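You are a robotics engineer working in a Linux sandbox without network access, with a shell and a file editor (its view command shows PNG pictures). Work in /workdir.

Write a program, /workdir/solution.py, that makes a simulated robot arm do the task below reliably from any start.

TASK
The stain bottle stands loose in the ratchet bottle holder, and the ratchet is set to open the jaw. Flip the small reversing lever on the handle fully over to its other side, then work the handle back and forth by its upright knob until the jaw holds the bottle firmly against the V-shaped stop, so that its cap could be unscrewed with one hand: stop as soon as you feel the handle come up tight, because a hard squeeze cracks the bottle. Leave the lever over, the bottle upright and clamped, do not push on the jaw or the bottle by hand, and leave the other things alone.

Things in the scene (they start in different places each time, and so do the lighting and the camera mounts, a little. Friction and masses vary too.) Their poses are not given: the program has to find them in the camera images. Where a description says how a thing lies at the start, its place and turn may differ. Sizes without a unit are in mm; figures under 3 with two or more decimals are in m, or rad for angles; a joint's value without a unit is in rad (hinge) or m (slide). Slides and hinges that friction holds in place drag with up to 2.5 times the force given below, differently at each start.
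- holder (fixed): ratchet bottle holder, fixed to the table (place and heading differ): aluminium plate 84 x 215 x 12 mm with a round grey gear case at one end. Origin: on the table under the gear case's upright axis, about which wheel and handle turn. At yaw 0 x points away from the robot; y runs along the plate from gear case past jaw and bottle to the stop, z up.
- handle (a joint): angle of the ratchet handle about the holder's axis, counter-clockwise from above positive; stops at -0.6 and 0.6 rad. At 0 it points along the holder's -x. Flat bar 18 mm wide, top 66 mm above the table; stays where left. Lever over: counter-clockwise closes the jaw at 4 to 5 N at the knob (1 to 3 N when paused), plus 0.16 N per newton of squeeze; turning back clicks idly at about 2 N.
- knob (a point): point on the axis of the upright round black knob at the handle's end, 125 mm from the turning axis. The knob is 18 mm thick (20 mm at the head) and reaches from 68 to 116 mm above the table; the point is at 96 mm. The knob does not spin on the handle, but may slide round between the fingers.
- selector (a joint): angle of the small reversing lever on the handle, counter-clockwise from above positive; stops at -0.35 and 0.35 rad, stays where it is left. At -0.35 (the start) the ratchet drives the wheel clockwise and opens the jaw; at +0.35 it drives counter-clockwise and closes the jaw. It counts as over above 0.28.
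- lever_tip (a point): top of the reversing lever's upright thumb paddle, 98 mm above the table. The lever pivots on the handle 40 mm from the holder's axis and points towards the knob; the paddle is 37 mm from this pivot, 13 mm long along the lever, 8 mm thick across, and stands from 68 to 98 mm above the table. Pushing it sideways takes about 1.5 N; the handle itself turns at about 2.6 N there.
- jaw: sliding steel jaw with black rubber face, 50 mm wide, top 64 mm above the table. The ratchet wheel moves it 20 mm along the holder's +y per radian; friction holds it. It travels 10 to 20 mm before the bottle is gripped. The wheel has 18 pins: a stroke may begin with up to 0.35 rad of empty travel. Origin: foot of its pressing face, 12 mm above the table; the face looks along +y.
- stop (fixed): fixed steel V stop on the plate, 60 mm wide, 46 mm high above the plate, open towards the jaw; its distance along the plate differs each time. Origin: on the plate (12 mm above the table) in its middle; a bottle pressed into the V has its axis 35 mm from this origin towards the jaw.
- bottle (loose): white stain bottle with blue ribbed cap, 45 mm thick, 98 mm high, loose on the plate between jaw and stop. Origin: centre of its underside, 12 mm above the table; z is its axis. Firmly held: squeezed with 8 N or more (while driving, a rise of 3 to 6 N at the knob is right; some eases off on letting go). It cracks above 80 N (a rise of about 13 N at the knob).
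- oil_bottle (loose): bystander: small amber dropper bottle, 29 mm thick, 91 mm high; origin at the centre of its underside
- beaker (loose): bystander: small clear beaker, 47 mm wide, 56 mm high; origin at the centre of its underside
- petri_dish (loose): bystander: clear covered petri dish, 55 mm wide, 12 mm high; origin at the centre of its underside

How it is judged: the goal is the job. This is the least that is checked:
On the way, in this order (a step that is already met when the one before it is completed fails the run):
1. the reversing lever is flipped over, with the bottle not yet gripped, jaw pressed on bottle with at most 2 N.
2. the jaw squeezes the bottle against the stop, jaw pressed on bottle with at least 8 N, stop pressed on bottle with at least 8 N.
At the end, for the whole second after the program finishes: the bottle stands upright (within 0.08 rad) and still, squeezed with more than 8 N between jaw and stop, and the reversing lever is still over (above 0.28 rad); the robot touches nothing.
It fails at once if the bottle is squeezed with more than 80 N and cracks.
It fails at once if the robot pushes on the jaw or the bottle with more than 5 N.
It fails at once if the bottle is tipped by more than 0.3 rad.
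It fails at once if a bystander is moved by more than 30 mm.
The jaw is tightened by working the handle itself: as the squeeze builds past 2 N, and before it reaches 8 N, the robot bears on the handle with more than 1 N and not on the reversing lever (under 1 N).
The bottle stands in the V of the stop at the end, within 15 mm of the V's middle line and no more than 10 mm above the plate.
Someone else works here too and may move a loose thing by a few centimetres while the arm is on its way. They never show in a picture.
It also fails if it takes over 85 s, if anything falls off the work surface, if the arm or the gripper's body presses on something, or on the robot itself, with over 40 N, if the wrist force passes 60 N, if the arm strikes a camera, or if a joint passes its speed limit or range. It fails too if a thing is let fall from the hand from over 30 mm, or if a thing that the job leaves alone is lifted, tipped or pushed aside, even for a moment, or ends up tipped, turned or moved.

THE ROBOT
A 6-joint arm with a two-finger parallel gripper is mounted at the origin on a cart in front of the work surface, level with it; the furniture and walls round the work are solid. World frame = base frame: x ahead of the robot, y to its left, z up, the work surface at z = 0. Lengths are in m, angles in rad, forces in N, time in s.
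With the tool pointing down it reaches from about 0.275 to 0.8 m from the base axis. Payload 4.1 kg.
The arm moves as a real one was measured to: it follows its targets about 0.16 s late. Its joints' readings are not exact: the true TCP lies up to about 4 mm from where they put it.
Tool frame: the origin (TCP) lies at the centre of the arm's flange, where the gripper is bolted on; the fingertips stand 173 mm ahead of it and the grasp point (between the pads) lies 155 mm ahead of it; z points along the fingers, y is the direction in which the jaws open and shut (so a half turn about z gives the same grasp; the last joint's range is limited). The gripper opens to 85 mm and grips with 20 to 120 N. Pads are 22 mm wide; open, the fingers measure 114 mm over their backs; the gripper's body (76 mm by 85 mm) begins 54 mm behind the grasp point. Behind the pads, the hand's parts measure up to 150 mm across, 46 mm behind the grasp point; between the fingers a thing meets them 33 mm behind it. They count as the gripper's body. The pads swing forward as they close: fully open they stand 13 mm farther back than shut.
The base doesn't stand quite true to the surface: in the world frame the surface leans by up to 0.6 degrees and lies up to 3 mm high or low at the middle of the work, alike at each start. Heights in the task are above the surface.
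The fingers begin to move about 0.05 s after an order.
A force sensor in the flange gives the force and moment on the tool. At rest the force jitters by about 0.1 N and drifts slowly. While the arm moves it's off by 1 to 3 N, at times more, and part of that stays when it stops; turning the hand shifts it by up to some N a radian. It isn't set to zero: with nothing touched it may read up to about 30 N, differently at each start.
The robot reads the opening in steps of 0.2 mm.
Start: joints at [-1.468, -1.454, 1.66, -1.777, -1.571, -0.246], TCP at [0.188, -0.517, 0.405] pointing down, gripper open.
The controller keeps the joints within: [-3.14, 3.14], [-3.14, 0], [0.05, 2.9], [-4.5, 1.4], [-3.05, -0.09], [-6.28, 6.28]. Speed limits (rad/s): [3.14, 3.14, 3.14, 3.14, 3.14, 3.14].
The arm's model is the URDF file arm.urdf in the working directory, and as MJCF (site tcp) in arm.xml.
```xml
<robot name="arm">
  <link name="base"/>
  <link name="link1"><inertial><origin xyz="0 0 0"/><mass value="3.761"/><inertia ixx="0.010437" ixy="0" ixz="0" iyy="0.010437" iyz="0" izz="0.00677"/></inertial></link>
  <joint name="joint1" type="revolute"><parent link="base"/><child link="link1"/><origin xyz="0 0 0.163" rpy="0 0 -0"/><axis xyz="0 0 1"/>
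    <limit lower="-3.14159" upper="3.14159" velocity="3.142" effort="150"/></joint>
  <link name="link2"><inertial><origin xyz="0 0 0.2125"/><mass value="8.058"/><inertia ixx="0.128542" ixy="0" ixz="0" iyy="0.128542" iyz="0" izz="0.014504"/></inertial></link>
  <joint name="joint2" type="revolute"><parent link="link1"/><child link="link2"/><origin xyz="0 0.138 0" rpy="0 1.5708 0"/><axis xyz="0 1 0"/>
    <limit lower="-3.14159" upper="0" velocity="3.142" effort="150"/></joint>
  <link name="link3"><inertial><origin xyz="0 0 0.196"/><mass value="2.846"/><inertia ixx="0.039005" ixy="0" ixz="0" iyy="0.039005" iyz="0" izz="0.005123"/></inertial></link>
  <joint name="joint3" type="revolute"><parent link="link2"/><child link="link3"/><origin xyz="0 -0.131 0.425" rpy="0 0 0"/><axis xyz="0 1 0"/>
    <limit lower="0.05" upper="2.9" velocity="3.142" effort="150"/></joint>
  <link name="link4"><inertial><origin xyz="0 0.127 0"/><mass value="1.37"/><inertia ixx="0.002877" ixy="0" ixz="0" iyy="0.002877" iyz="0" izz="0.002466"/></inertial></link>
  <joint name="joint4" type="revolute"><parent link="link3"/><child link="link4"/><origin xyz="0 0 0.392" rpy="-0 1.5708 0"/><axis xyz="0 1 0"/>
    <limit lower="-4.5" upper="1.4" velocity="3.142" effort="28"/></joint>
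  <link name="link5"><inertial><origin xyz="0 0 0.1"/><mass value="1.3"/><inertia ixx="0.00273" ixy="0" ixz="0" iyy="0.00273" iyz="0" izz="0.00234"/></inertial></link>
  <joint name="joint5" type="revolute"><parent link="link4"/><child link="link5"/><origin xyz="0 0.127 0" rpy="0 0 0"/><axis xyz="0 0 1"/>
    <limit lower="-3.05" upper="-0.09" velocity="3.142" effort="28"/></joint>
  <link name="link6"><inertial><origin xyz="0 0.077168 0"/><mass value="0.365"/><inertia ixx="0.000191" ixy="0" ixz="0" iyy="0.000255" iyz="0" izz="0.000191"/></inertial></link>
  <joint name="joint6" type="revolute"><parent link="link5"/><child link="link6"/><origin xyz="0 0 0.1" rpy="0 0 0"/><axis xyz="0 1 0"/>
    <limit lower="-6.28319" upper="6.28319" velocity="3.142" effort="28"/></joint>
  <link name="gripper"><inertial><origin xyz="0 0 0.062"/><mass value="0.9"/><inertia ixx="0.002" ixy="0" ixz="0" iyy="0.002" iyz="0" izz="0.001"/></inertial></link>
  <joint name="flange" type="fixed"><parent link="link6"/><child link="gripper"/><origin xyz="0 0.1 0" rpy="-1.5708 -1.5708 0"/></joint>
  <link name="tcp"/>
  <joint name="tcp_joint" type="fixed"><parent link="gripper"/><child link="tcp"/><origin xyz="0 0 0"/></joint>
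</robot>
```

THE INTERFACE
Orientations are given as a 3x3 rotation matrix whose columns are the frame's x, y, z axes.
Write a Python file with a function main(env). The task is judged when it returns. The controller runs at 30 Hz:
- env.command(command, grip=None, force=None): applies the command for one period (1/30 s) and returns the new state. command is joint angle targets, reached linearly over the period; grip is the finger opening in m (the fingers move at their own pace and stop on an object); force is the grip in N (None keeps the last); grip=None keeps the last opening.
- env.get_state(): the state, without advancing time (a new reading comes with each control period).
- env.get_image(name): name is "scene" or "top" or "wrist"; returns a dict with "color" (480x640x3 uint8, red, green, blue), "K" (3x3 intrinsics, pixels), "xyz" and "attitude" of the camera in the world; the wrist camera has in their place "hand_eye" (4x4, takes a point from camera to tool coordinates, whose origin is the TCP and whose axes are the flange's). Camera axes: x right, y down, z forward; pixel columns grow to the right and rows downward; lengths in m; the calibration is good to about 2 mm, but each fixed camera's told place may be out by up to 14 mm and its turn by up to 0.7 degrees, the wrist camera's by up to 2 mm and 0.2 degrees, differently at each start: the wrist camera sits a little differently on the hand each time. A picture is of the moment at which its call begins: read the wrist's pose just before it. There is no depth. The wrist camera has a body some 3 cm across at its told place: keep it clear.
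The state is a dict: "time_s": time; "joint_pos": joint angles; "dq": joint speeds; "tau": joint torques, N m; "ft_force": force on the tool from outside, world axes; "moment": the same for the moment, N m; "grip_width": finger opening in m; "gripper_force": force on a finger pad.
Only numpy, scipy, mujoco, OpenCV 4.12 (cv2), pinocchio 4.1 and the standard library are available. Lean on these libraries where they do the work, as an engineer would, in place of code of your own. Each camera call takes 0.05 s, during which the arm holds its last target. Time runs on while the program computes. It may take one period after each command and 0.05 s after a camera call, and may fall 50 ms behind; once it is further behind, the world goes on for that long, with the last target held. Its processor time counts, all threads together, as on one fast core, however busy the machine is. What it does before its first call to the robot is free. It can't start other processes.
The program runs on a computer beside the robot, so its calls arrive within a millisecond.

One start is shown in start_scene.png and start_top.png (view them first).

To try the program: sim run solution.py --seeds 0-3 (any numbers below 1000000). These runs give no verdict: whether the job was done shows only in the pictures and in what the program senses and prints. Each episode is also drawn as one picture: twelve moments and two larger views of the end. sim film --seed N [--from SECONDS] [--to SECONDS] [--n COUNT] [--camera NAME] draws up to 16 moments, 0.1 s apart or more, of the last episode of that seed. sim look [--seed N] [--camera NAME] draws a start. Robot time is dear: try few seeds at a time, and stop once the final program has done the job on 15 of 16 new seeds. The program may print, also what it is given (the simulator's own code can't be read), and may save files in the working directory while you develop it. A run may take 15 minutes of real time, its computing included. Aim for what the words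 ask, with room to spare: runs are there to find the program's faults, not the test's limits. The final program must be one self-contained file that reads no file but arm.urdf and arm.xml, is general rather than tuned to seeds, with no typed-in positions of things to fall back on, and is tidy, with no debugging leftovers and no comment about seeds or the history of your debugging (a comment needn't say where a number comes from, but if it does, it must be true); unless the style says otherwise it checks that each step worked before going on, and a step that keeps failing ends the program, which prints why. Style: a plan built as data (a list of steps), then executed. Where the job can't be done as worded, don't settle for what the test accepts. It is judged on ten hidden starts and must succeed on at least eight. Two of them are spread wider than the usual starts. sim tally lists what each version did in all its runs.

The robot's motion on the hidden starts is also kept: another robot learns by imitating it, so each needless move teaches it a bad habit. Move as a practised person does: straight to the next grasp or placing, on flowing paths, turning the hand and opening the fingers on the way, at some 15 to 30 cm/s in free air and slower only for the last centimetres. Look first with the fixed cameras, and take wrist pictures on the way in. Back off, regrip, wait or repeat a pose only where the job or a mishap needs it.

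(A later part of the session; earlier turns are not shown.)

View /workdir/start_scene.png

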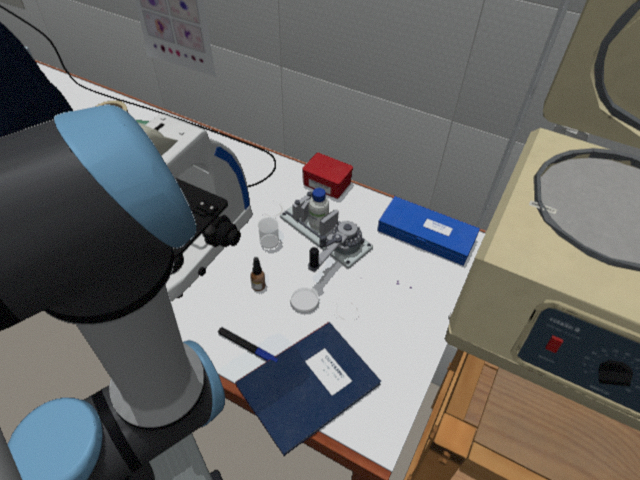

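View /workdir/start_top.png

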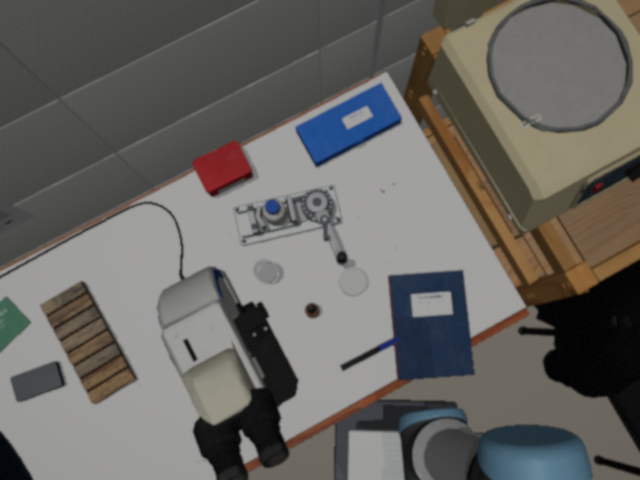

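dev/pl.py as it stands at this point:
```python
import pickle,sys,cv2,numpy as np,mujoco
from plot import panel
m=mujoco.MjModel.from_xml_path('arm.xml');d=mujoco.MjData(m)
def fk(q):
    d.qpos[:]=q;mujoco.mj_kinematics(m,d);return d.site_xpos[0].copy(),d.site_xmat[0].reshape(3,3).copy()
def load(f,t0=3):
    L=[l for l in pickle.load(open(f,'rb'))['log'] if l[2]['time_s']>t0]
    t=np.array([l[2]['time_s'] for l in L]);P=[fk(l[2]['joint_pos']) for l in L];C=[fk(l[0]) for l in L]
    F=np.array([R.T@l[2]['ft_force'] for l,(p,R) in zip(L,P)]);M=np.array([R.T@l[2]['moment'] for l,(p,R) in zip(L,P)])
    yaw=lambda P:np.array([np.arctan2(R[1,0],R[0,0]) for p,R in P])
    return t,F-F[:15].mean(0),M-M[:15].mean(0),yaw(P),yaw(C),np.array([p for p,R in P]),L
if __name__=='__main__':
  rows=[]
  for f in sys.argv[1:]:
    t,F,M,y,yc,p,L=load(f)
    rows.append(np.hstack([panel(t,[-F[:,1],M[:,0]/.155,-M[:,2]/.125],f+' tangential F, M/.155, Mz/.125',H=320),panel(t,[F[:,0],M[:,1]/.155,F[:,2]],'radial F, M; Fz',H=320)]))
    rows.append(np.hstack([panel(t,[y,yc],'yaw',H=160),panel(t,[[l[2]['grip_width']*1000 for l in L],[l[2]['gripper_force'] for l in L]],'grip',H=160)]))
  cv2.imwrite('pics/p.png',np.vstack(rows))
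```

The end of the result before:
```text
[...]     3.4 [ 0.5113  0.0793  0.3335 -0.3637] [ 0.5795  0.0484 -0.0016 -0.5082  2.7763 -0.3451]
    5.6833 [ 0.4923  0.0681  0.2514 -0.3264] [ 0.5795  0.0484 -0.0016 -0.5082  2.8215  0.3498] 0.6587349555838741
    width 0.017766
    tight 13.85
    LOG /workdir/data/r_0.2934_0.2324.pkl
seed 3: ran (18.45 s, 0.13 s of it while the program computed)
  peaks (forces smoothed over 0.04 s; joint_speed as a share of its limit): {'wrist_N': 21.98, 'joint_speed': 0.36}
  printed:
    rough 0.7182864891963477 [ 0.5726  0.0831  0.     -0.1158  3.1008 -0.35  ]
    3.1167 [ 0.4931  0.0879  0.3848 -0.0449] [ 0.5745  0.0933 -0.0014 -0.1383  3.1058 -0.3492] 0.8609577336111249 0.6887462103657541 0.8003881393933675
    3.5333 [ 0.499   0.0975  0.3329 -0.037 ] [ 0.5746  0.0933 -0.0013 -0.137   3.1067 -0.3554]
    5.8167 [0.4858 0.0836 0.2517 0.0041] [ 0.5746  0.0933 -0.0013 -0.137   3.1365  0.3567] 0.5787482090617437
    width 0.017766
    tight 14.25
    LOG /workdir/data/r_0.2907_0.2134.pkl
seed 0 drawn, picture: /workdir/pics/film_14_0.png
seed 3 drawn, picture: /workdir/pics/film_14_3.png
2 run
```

```bash
cd /workdir; python3 dev/pl.py data/r_0.2934_0.2324.pkl data/r_0.2907_0.2134.pkl
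```

View /workdir/pics/p.png

View /workdir/pics/film_14_0.png

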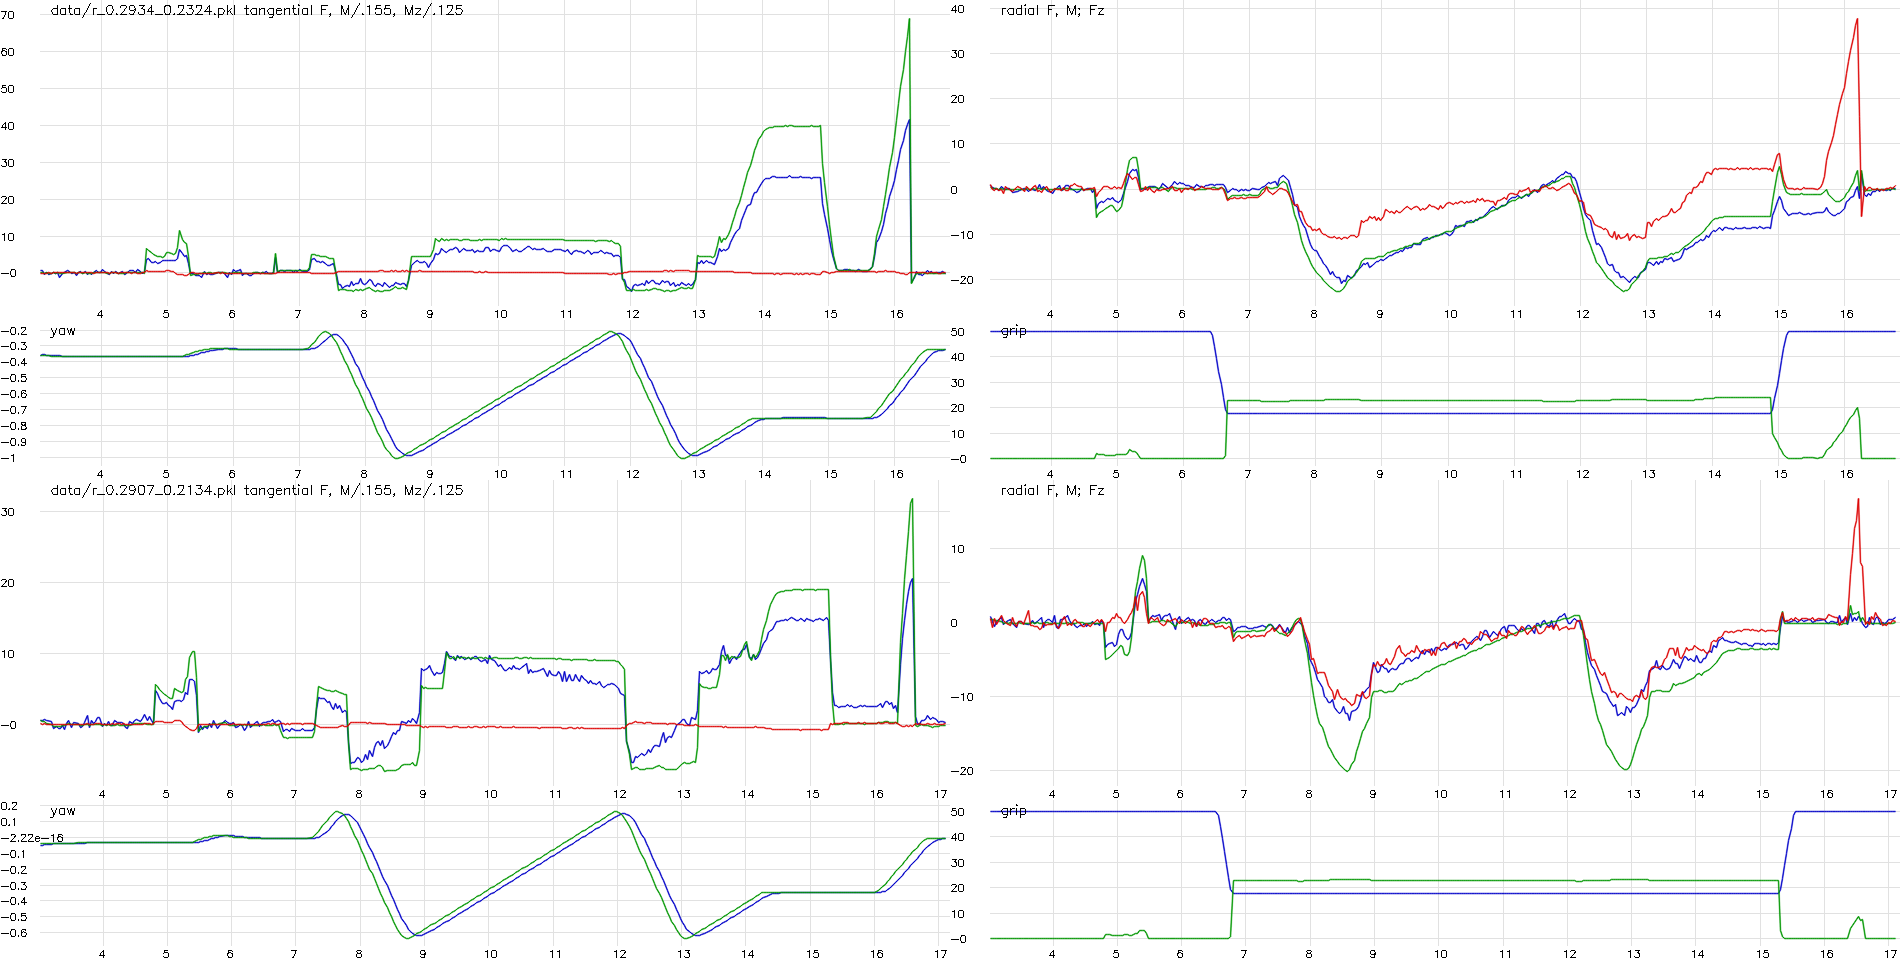

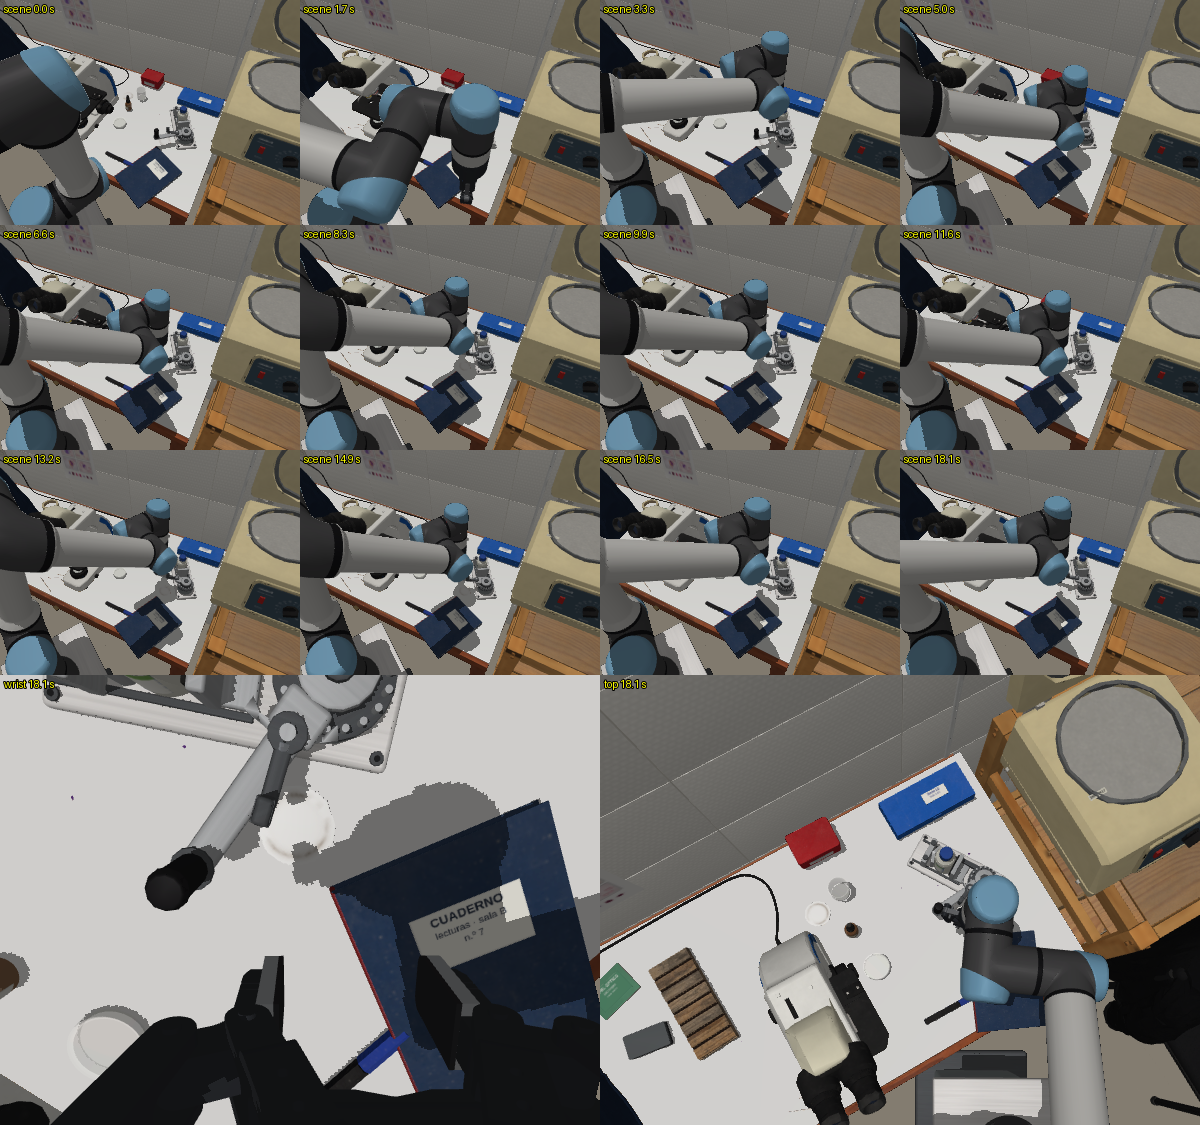

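```bash
cd /workdir; cat > dev/a1.py <<'E'
from pl import *
import glob
np.set_printoptions(precision=3,suppress=True,linewidth=200)
for f,(a,b) in (('data/r_0.2934_0.2324.pkl',(12.8,15.3)),('data/r_0.2907_0.2134.pkl',(13.1,15.5))):
    t,F,M,y,yc,p,L=load(f)
    Fw=np.array([l[2]['ft_force'] for l in L]);Mw=np.array([l[2]['moment'] for l in L]);print(Fw[0],Mw[0]);Fw-=Fw[:15].mean(0);Mw-=Mw[:15].mean(0)
    n=np.exp(1j*y);Fc=(Fw[:,0]+1j*Fw[:,1])/n;Mc=(Mw[:,0]+1j*Mw[:,1])/n
    k=(t>7)&(t<15)
    print('arm',np.polyfit(Fc.imag[k],Mc.real[k],1),np.polyfit(Fc.real[k],-Mc.imag[k],1))
    for i in np.where((t>a)&(t<b))[0]: print(f'{t[i]:.2f} cmd {yc[i]*125:.2f} act {y[i]*125:.2f} F {Fc.imag[i]:.2f} M {Mc.real[i]/.245:.2f} Mz {Mw[i,2]/.125:.2f} rad {Mc.imag[i]/.245:.1f} Fz {Fw[i,2]:.1f}')
for f in glob.glob('data/w_*'):
    L=pickle.load(open(f,'rb'))['log']
    for i in (0,105,145,185):
        s=L[i][1];R=fk(s['joint_pos'])[1];print(s['moment'],R.T@s['moment'],s['ft_force'],R.T@s['ft_force'])
    print()
E
python3 dev/a1.py
```

```text
[  3.646  17.264 -32.231] [0.37  0.016 0.063]
arm [ 0.224 -0.32 ] [ 0.264 -0.097]
12.82 cmd -126.02 act -118.50 F 1.46 M -2.07 Mz 0.62 rad 12.3 Fz 10.2
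12.85 cmd -125.46 act -120.56 F 1.60 M -1.97 Mz 0.59 rad 12.1 Fz 10.8
12.88 cmd -124.42 act -122.11 F 2.12 M -1.87 Mz 0.61 rad 11.6 Fz 10.7
12.92 cmd -123.38 act -123.11 F 1.74 M -1.95 Mz 0.53 rad 11.3 Fz 10.8
12.95 cmd -122.34 act -123.56 F 1.95 M -1.90 Mz 0.51 rad 10.9 Fz 11.1
12.98 cmd -121.30 act -123.57 F 3.47 M -0.39 Mz 0.49 rad 10.5 Fz 10.9
13.02 cmd -120.26 act -123.31 F 8.01 M 3.66 Mz 0.50 rad 9.5 Fz 7.5
13.05 cmd -119.21 act -122.78 F 7.78 M 3.56 Mz 0.47 rad 9.2 Fz 7.5
13.08 cmd -118.17 act -122.08 F 8.44 M 3.58 Mz 0.55 rad 9.1 Fz 8.3
13.12 cmd -117.13 act -121.28 F 7.63 M 3.44 Mz 0.55 rad 9.2 Fz 7.3
13.15 cmd -116.09 act -120.40 F 8.18 M 3.52 Mz 0.51 rad 9.1 Fz 6.5
13.18 cmd -115.05 act -119.47 F 7.73 M 3.54 Mz 0.51 rad 9.1 Fz 7.0
13.22 cmd -114.01 act -118.50 F 7.53 M 3.47 Mz 0.53 rad 9.0 Fz 6.6
13.25 cmd -112.96 act -117.51 F 7.17 M 3.34 Mz 0.52 rad 9.0 Fz 6.1
13.28 cmd -111.92 act -116.50 F 6.82 M 3.45 Mz 0.47 rad 8.8 Fz 6.1
13.32 cmd -110.88 act -115.48 F 8.87 M 5.38 Mz 0.48 rad 8.9 Fz 6.0
13.35 cmd -109.84 act -114.45 F 10.84 M 6.79 Mz 0.48 rad 8.6 Fz 5.2
13.38 cmd -108.80 act -113.42 F 10.00 M 5.86 Mz 0.41 rad 8.4 Fz 4.5
13.42 cmd -107.76 act -112.38 F 10.50 M 6.44 Mz 0.46 rad 8.6 Fz 5.2
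13.45 cmd -106.71 act -111.34 F 10.20 M 6.37 Mz 0.50 rad 8.3 Fz 5.3
13.48 cmd -105.67 act -110.31 F 10.71 M 7.16 Mz 0.39 rad 8.3 Fz 4.6
13.52 cmd -104.63 act -109.26 F 12.07 M 8.05 Mz 0.38 rad 8.1 Fz 4.3
13.55 cmd -103.59 act -108.22 F 13.20 M 9.22 Mz 0.33 rad 7.9 Fz 3.1
13.58 cmd -102.55 act -107.18 F 14.02 M 10.24 Mz 0.22 rad 7.5 Fz 2.8
13.62 cmd -101.51 act -106.14 F 14.97 M 11.42 Mz 0.26 rad 7.4 Fz 1.6
13.65 cmd -100.46 act -105.09 F 15.61 M 12.53 Mz 0.20 rad 7.1 Fz 0.8
13.68 cmd -99.42 act -104.05 F 17.66 M 13.84 Mz 0.18 rad 6.9 Fz 1.0
13.72 cmd -98.38 act -103.00 F 18.87 M 15.13 Mz 0.16 rad 6.6 Fz -0.1
13.75 cmd -97.34 act -101.96 F 20.29 M 16.38 Mz 0.03 rad 6.3 Fz -0.3
13.78 cmd -96.30 act -100.91 F 21.39 M 17.62 Mz 0.05 rad 6.2 Fz -0.5
13.82 cmd -95.26 act -99.87 F 21.80 M 18.78 Mz 0.04 rad 5.9 Fz -1.5
13.85 cmd -94.21 act -98.82 F 23.39 M 20.10 Mz -0.06 rad 5.6 Fz -1.3
13.88 cmd -94.21 act -97.77 F 24.85 M 21.45 Mz -0.02 rad 5.3 Fz -2.7
13.92 cmd -94.21 act -96.79 F 24.70 M 22.33 Mz -0.10 rad 4.9 Fz -3.5
13.95 cmd -94.21 act -96.00 F 25.67 M 23.31 Mz -0.07 rad 4.6 Fz -3.5
13.98 cmd -94.21 act -95.41 F 27.00 M 24.05 Mz -0.08 rad 4.1 Fz -3.0
14.02 cmd -94.21 act -94.99 F 27.88 M 24.57 Mz -0.16 rad 3.9 Fz -4.0
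14.05 cmd -94.21 act -94.70 F 28.33 M 24.97 Mz -0.19 rad 3.8 Fz -4.3
14.08 cmd -94.21 act -94.49 F 28.43 M 25.15 Mz -0.18 rad 3.7 Fz -4.1
14.12 cmd -94.21 act -94.35 F 28.46 M 25.29 Mz -0.24 rad 3.6 Fz -4.2
14.15 cmd -94.21 act -94.26 F 28.86 M 25.36 Mz -0.24 rad 3.6 Fz -4.4
14.18 cmd -94.21 act -94.19 F 28.77 M 25.49 Mz -0.27 rad 3.5 Fz -4.2
14.22 cmd -94.21 act -94.14 F 28.58 M 25.49 Mz -0.20 rad 3.5 Fz -4.3
14.25 cmd -94.21 act -94.12 F 28.72 M 25.54 Mz -0.21 rad 3.5 Fz -4.1
14.28 cmd -94.21 act -94.10 F 28.67 M 25.52 Mz -0.26 rad 3.4 Fz -4.4
14.32 cmd -94.21 act -94.08 F 28.72 M 25.56 Mz -0.18 rad 3.5 Fz -4.2
14.35 cmd -94.21 act -94.07 F 28.63 M 25.59 Mz -0.26 rad 3.4 Fz -4.2
14.38 cmd -94.21 act -94.07 F 28.60 M 25.55 Mz -0.19 rad 3.4 Fz -4.5
14.42 cmd -94.21 act -94.06 F 29.01 M 25.58 Mz -0.24 rad 3.4 Fz -4.1
14.45 cmd -94.21 act -94.06 F 28.51 M 25.60 Mz -0.23 rad 3.4 Fz -4.2
14.48 cmd -94.21 act -94.06 F 28.67 M 25.53 Mz -0.27 rad 3.4 Fz -4.3
14.52 cmd -94.21 act -94.06 F 28.58 M 25.55 Mz -0.23 rad 3.5 Fz -4.4
14.55 cmd -94.21 act -94.06 F 28.63 M 25.57 Mz -0.27 rad 3.4 Fz -4.2
14.58 cmd -94.21 act -94.06 F 28.95 M 25.54 Mz -0.20 rad 3.5 Fz -4.5
14.62 cmd -94.21 act -94.06 F 28.72 M 25.56 Mz -0.29 rad 3.4 Fz -4.2
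14.65 cmd -94.21 act -94.06 F 28.61 M 25.56 Mz -0.19 rad 3.4 Fz -4.4
14.68 cmd -94.21 act -94.06 F 28.69 M 25.57 Mz -0.19 rad 3.4 Fz -4.4
14.72 cmd -94.21 act -94.05 F 28.63 M 25.56 Mz -0.27 rad 3.4 Fz -4.2
14.75 cmd -94.21 act -94.06 F 28.46 M 25.58 Mz -0.22 rad 3.5 Fz -4.3
14.78 cmd -94.21 act -94.05 F 28.62 M 25.55 Mz -0.21 rad 3.4 Fz -4.3
14.82 cmd -94.21 act -94.06 F 28.58 M 25.57 Mz -0.30 rad 3.4 Fz -4.4
14.85 cmd -94.21 act -94.06 F 28.52 M 25.55 Mz -0.34 rad 3.4 Fz -4.2
14.88 cmd -94.21 act -94.06 F 28.56 M 25.58 Mz -0.28 rad 3.4 Fz -4.4
14.92 cmd -94.21 act -94.06 F 21.65 M 19.16 Mz 0.51 rad 1.3 Fz -3.7
14.95 cmd -94.21 act -94.08 F 18.67 M 15.82 Mz 0.37 rad -0.4 Fz -5.3
14.98 cmd -94.21 act -94.11 F 14.74 M 11.76 Mz 0.06 rad -2.7 Fz -7.6
15.02 cmd -94.21 act -94.15 F 11.60 M 8.62 Mz -0.11 rad -3.6 Fz -7.8
15.05 cmd -94.21 act -94.18 F 8.82 M 5.89 Mz -0.00 rad -2.4 Fz -4.4
15.08 cmd -94.21 act -94.19 F 6.38 M 3.36 Mz 0.23 rad -1.0 Fz -2.2
15.12 cmd -94.21 act -94.20 F 3.83 M 1.18 Mz 0.31 rad 0.1 Fz -0.4
15.15 cmd -94.21 act -94.20 F 3.16 M 0.87 Mz 0.43 rad 0.2 Fz -0.2
15.18 cmd -94.21 act -94.21 F 3.30 M 0.77 Mz 0.38 rad 0.3 Fz -0.1
15.22 cmd -94.21 act -94.21 F 3.35 M 0.81 Mz 0.43 rad 0.3 Fz -0.2
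15.25 cmd -94.21 act -94.21 F 3.43 M 0.83 Mz 0.37 rad 0.3 Fz 0.1
15.28 cmd -94.21 act -94.21 F 3.52 M 0.86 Mz 0.41 rad 0.3 Fz -0.1
[7.582 0.272 0.027] [ 0.109 -0.176  0.02 ]
arm [ 0.232 -0.105] [ 0.255 -0.021]
13.12 cmd -79.07 act -74.22 F -3.78 M -3.73 Mz -0.13 rad 9.7 Fz 10.2
13.15 cmd -78.03 act -75.77 F -2.67 M -3.64 Mz -0.12 rad 9.1 Fz 9.2
13.18 cmd -76.98 act -76.76 F -2.85 M -3.58 Mz -0.13 rad 8.8 Fz 10.2
13.22 cmd -75.94 act -77.22 F -3.01 M -3.61 Mz -0.07 rad 8.4 Fz 10.5
13.25 cmd -74.90 act -77.23 F -1.74 M -2.31 Mz -0.13 rad 7.8 Fz 10.0
13.28 cmd -73.86 act -76.95 F 3.71 M 3.42 Mz -0.24 rad 6.3 Fz 7.0
13.32 cmd -72.82 act -76.42 F 3.52 M 3.11 Mz -0.33 rad 5.8 Fz 6.2
13.35 cmd -71.78 act -75.73 F 3.71 M 3.04 Mz -0.29 rad 5.8 Fz 6.0
13.38 cmd -70.73 act -74.92 F 4.03 M 3.05 Mz -0.29 rad 5.7 Fz 6.1
13.42 cmd -69.69 act -74.04 F 3.55 M 3.01 Mz -0.27 rad 5.7 Fz 6.1
13.45 cmd -68.65 act -73.11 F 3.76 M 3.01 Mz -0.33 rad 5.7 Fz 6.0
13.48 cmd -67.61 act -72.14 F 4.37 M 3.04 Mz -0.24 rad 5.8 Fz 5.7
13.52 cmd -66.57 act -71.15 F 4.28 M 3.05 Mz -0.30 rad 5.8 Fz 5.1
13.55 cmd -65.53 act -70.14 F 4.30 M 3.03 Mz -0.31 rad 5.8 Fz 4.8
13.58 cmd -64.48 act -69.12 F 5.03 M 4.20 Mz -0.26 rad 5.8 Fz 3.6
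13.62 cmd -63.44 act -68.09 F 6.93 M 5.95 Mz -0.35 rad 5.5 Fz 3.6
13.65 cmd -62.40 act -67.05 F 7.89 M 5.97 Mz -0.38 rad 5.1 Fz 3.6
13.68 cmd -61.36 act -66.02 F 6.46 M 5.52 Mz -0.34 rad 5.3 Fz 4.5
13.72 cmd -60.32 act -64.98 F 6.57 M 5.99 Mz -0.43 rad 5.2 Fz 3.5
13.75 cmd -59.28 act -63.94 F 5.43 M 5.55 Mz -0.46 rad 5.2 Fz 4.7
13.78 cmd -58.23 act -62.90 F 6.10 M 5.82 Mz -0.49 rad 5.1 Fz 4.9
13.82 cmd -57.19 act -61.86 F 6.63 M 5.75 Mz -0.39 rad 5.0 Fz 4.2
13.85 cmd -56.15 act -60.82 F 6.13 M 5.76 Mz -0.42 rad 5.0 Fz 3.4
13.88 cmd -55.11 act -59.78 F 6.76 M 5.78 Mz -0.42 rad 4.9 Fz 3.8
13.92 cmd -54.07 act -58.74 F 7.23 M 5.87 Mz -0.37 rad 4.8 Fz 3.7
13.95 cmd -53.03 act -57.70 F 7.77 M 6.44 Mz -0.39 rad 4.8 Fz 3.7
13.98 cmd -51.98 act -56.65 F 7.87 M 6.93 Mz -0.45 rad 4.6 Fz 3.2
14.02 cmd -50.94 act -55.61 F 8.60 M 7.18 Mz -0.45 rad 4.4 Fz 3.5
14.05 cmd -49.90 act -54.57 F 6.85 M 5.78 Mz -0.48 rad 4.3 Fz 3.7
14.08 cmd -48.86 act -53.54 F 6.75 M 5.51 Mz -0.37 rad 4.5 Fz 3.9
14.12 cmd -47.82 act -52.49 F 7.32 M 6.08 Mz -0.44 rad 4.2 Fz 3.7
14.15 cmd -46.78 act -51.45 F 6.68 M 5.76 Mz -0.32 rad 4.1 Fz 4.1
14.18 cmd -45.73 act -50.41 F 7.06 M 6.02 Mz -0.43 rad 4.0 Fz 4.2
14.22 cmd -44.69 act -49.37 F 7.62 M 6.42 Mz -0.44 rad 3.9 Fz 4.0
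14.25 cmd -43.65 act -48.33 F 8.39 M 7.38 Mz -0.46 rad 3.8 Fz 2.8
14.28 cmd -43.65 act -47.28 F 9.08 M 8.28 Mz -0.47 rad 3.6 Fz 2.5
14.32 cmd -43.65 act -46.30 F 9.79 M 9.11 Mz -0.60 rad 3.4 Fz 2.6
14.35 cmd -43.65 act -45.51 F 10.76 M 9.92 Mz -0.54 rad 3.1 Fz 2.1
14.38 cmd -43.65 act -44.92 F 11.14 M 10.50 Mz -0.59 rad 2.8 Fz 2.1
14.42 cmd -43.65 act -44.50 F 11.22 M 10.91 Mz -0.69 rad 2.6 Fz 1.9
14.45 cmd -43.65 act -44.21 F 11.88 M 11.29 Mz -0.78 rad 2.6 Fz 1.3
14.48 cmd -43.65 act -44.00 F 12.37 M 11.49 Mz -0.68 rad 2.5 Fz 1.2
14.52 cmd -43.65 act -43.86 F 12.44 M 11.61 Mz -0.70 rad 2.3 Fz 1.4
14.55 cmd -43.65 act -43.76 F 12.49 M 11.70 Mz -0.74 rad 2.4 Fz 1.3
14.58 cmd -43.65 act -43.69 F 12.62 M 11.75 Mz -0.76 rad 2.3 Fz 1.5
14.62 cmd -43.65 act -43.65 F 12.74 M 11.76 Mz -0.68 rad 2.3 Fz 1.3
14.65 cmd -43.65 act -43.62 F 12.50 M 11.82 Mz -0.77 rad 2.2 Fz 1.2
14.68 cmd -43.65 act -43.60 F 12.81 M 11.83 Mz -0.71 rad 2.2 Fz 1.2
14.72 cmd -43.65 act -43.58 F 12.92 M 11.82 Mz -0.73 rad 2.2 Fz 1.3
14.75 cmd -43.65 act -43.58 F 12.90 M 11.87 Mz -0.72 rad 2.3 Fz 1.0
14.78 cmd -43.65 act -43.57 F 12.55 M 11.87 Mz -0.71 rad 2.3 Fz 1.1
14.82 cmd -43.65 act -43.57 F 12.62 M 11.87 Mz -0.78 rad 2.3 Fz 1.1
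14.85 cmd -43.65 act -43.56 F 12.78 M 11.84 Mz -0.83 rad 2.2 Fz 1.2
14.88 cmd -43.65 act -43.56 F 12.75 M 11.83 Mz -0.77 rad 2.2 Fz 1.1
14.92 cmd -43.65 act -43.56 F 12.46 M 11.86 Mz -0.74 rad 2.2 Fz 1.1
14.95 cmd -43.65 act -43.56 F 12.85 M 11.84 Mz -0.73 rad 2.2 Fz 1.2
14.98 cmd -43.65 act -43.56 F 12.69 M 11.89 Mz -0.72 rad 2.2 Fz 1.3
15.02 cmd -43.65 act -43.56 F 12.55 M 11.89 Mz -0.71 rad 2.2 Fz 1.1
15.05 cmd -43.65 act -43.56 F 12.38 M 11.89 Mz -0.73 rad 2.2 Fz 1.1
15.08 cmd -43.65 act -43.56 F 12.74 M 11.83 Mz -0.73 rad 2.3 Fz 1.2
15.12 cmd -43.65 act -43.56 F 12.65 M 11.87 Mz -0.74 rad 2.2 Fz 1.1
15.15 cmd -43.65 act -43.56 F 12.89 M 11.87 Mz -0.72 rad 2.2 Fz 1.2
15.18 cmd -43.65 act -43.56 F 12.74 M 11.84 Mz -0.79 rad 2.2 Fz 1.2
15.22 cmd -43.65 act -43.56 F 12.63 M 11.85 Mz -0.79 rad 2.2 Fz 1.2
15.25 cmd -43.65 act -43.56 F 12.95 M 11.84 Mz -0.76 rad 2.2 Fz 1.3
15.28 cmd -43.65 act -43.56 F 12.60 M 11.84 Mz -0.74 rad 2.3 Fz 1.0
15.32 cmd -43.65 act -43.56 F 7.14 M 6.00 Mz 0.09 rad -0.3 Fz -0.5
15.35 cmd -43.65 act -43.58 F 2.47 M 1.75 Mz 0.04 rad -1.0 Fz -1.3
15.38 cmd -43.65 act -43.61 F 0.53 M -0.18 Mz 0.17 rad 0.0 Fz -0.1
15.42 cmd -43.65 act -43.63 F 0.55 M -0.15 Mz 0.14 rad 0.1 Fz -0.2
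15.45 cmd -43.65 act -43.64 F 0.32 M -0.11 Mz 0.15 rad 0.0 Fz -0.2
15.48 cmd -43.65 act -43.64 F 0.51 M -0.08 Mz 0.15 rad 0.1 Fz -0.4
[-0.013 -0.115  0.068] [ 0.104  0.052 -0.068] [8.699 0.065 1.047] [ 2.912 -8.197 -1.047]
[ 0.007 -0.084  0.012] [ 0.007  0.084 -0.012] [ 6.449 -0.569 -0.042] [6.449 0.568 0.042]
[ 0.013 -0.086  0.013] [ 0.013  0.086 -0.013] [6.214 0.428 0.716] [ 6.214 -0.428 -0.716]
[ 0.008 -0.099  0.002] [-0.012  0.098 -0.002] [7.153 0.342 0.869] [ 7.078  1.084 -0.869]

[ 0.038 -0.011  0.017] [ 0.023 -0.032 -0.017] [  2.7   -17.83   -8.103] [17.68   3.556  8.103]
[-0.008  0.097 -0.162] [-0.008 -0.097  0.162] [  4.739 -11.175  -7.919] [ 4.74  11.175  7.919]
[-0.009  0.082 -0.167] [-0.009 -0.082  0.167] [  5.022 -11.596  -7.181] [ 5.022 11.596  7.181]
[-0.026  0.119 -0.157] [-0.002 -0.122  0.157] [  3.685 -10.046  -8.079] [ 1.618 10.577  8.079]

[ 0.601 -0.042  0.167] [ 0.245 -0.551 -0.167] [  9.602  18.32  -30.886] [-13.936 -15.285  30.885]
[0.225 0.072 0.036] [ 0.225 -0.072 -0.036] [ -0.221  14.718 -31.413] [ -0.221 -14.718  31.413]
[0.229 0.052 0.028] [ 0.229 -0.052 -0.028] [  0.533  14.755 -31.286] [  0.535 -14.755  31.286]
[ 0.178 -0.015 -0.008] [0.171 0.05  0.008] [  0.785  13.568 -31.643] [  3.461 -13.143  31.644]

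[ 0.159 -0.399  0.094] [ 0.43  -0.013 -0.094] [ -0.751  -6.726 -26.81 ] [ 6.064  3.005 26.81 ]
[ 0.452 -0.036  0.008] [ 0.452  0.036 -0.008] [ -0.453  -5.084 -26.205] [-0.452  5.084 26.205]
[ 0.455 -0.038  0.   ] [ 0.455  0.038 -0.   ] [ -0.494  -4.297 -26.684] [-0.493  4.298 26.684]
[ 0.461  0.042 -0.016] [0.46  0.05  0.016] [ -0.678  -4.788 -26.833] [-1.614  4.558 26.833]
```

```bash
cd /workdir; cat > dev/a2.py <<'E'
from pl import *
import glob
rows=[]
def tr(S):
    t=np.array([s['time_s'] for s in S]);y=np.array([np.arctan2(*fk(s['joint_pos'])[1][1::-1,0]) for s in S]);M=np.array([complex(*s['moment'][:2]) for s in S]);return t,y,M
for f in sorted(glob.glob('data/r_*')):
    t,y,M=tr([l[2] for l in pickle.load(open(f,'rb'))['log']]);n=np.exp(1j*y)
    k=(t<.3)|((t>3.5)&(t<4.4));a,b=np.linalg.lstsq(np.c_[np.ones(k.sum()),n[k]],M[k],rcond=None)[0];print(a,b)
    j=(t>4)&(t<4.4);c=lambda x:np.clip(x.real/.24,-8,10)
    rows.append(panel(t,[c((M-a-b*n)/n),c((M-M[j].mean())/n),c(M/n-(M/n)[j].mean())],'fit / world tare / tool tare',W=1800,H=450))
for f in sorted(glob.glob('data/w_*')):
    t,y,M=tr([l[1] for l in pickle.load(open(f,'rb'))['log']]);n=np.exp(1j*y)
    k=(t<.3)|((t>3.5)&(t<4));a,b=np.linalg.lstsq(np.c_[np.ones(k.sum()),n[k]],M[k],rcond=None)[0];print(a,b,np.abs((M-a-b*n)[-5:].mean())/.24,abs(M[-5:].mean()-M[145:150].mean())/.24)
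cv2.imwrite('pics/p.png',np.vstack(rows))
E
python3 dev/a2.py
```

View /workdir/pics/p.png

```text
(-0.02266688653006375-0.05429829885891263j) (0.03821977870438647-0.039902556990907355j)
(0.3645969019363356-0.18611004025308336j) (-0.09354331657748949+0.2405893629073962j)
(0.04983511648696485-0.009412393179020869j) (0.4004985689693465-0.03117903136238062j) 0.042993918982136205 0.36581320323645605
(0.3403612279482633-0.24360673660662446j) (-0.1051618743724965+0.31407680746866434j) 0.2298198450974991 0.348500937853451
(-0.024704867834097647-0.08575721633830566j) (0.033493710724113834+0.0017443723889925683j) 0.08365882572078173 0.03614785515647843
(-0.06293570855813786+0.015313554882909952j) (0.052891001089088396+0.08415359752024285j) 0.04372319824090985 0.147500812934112
```

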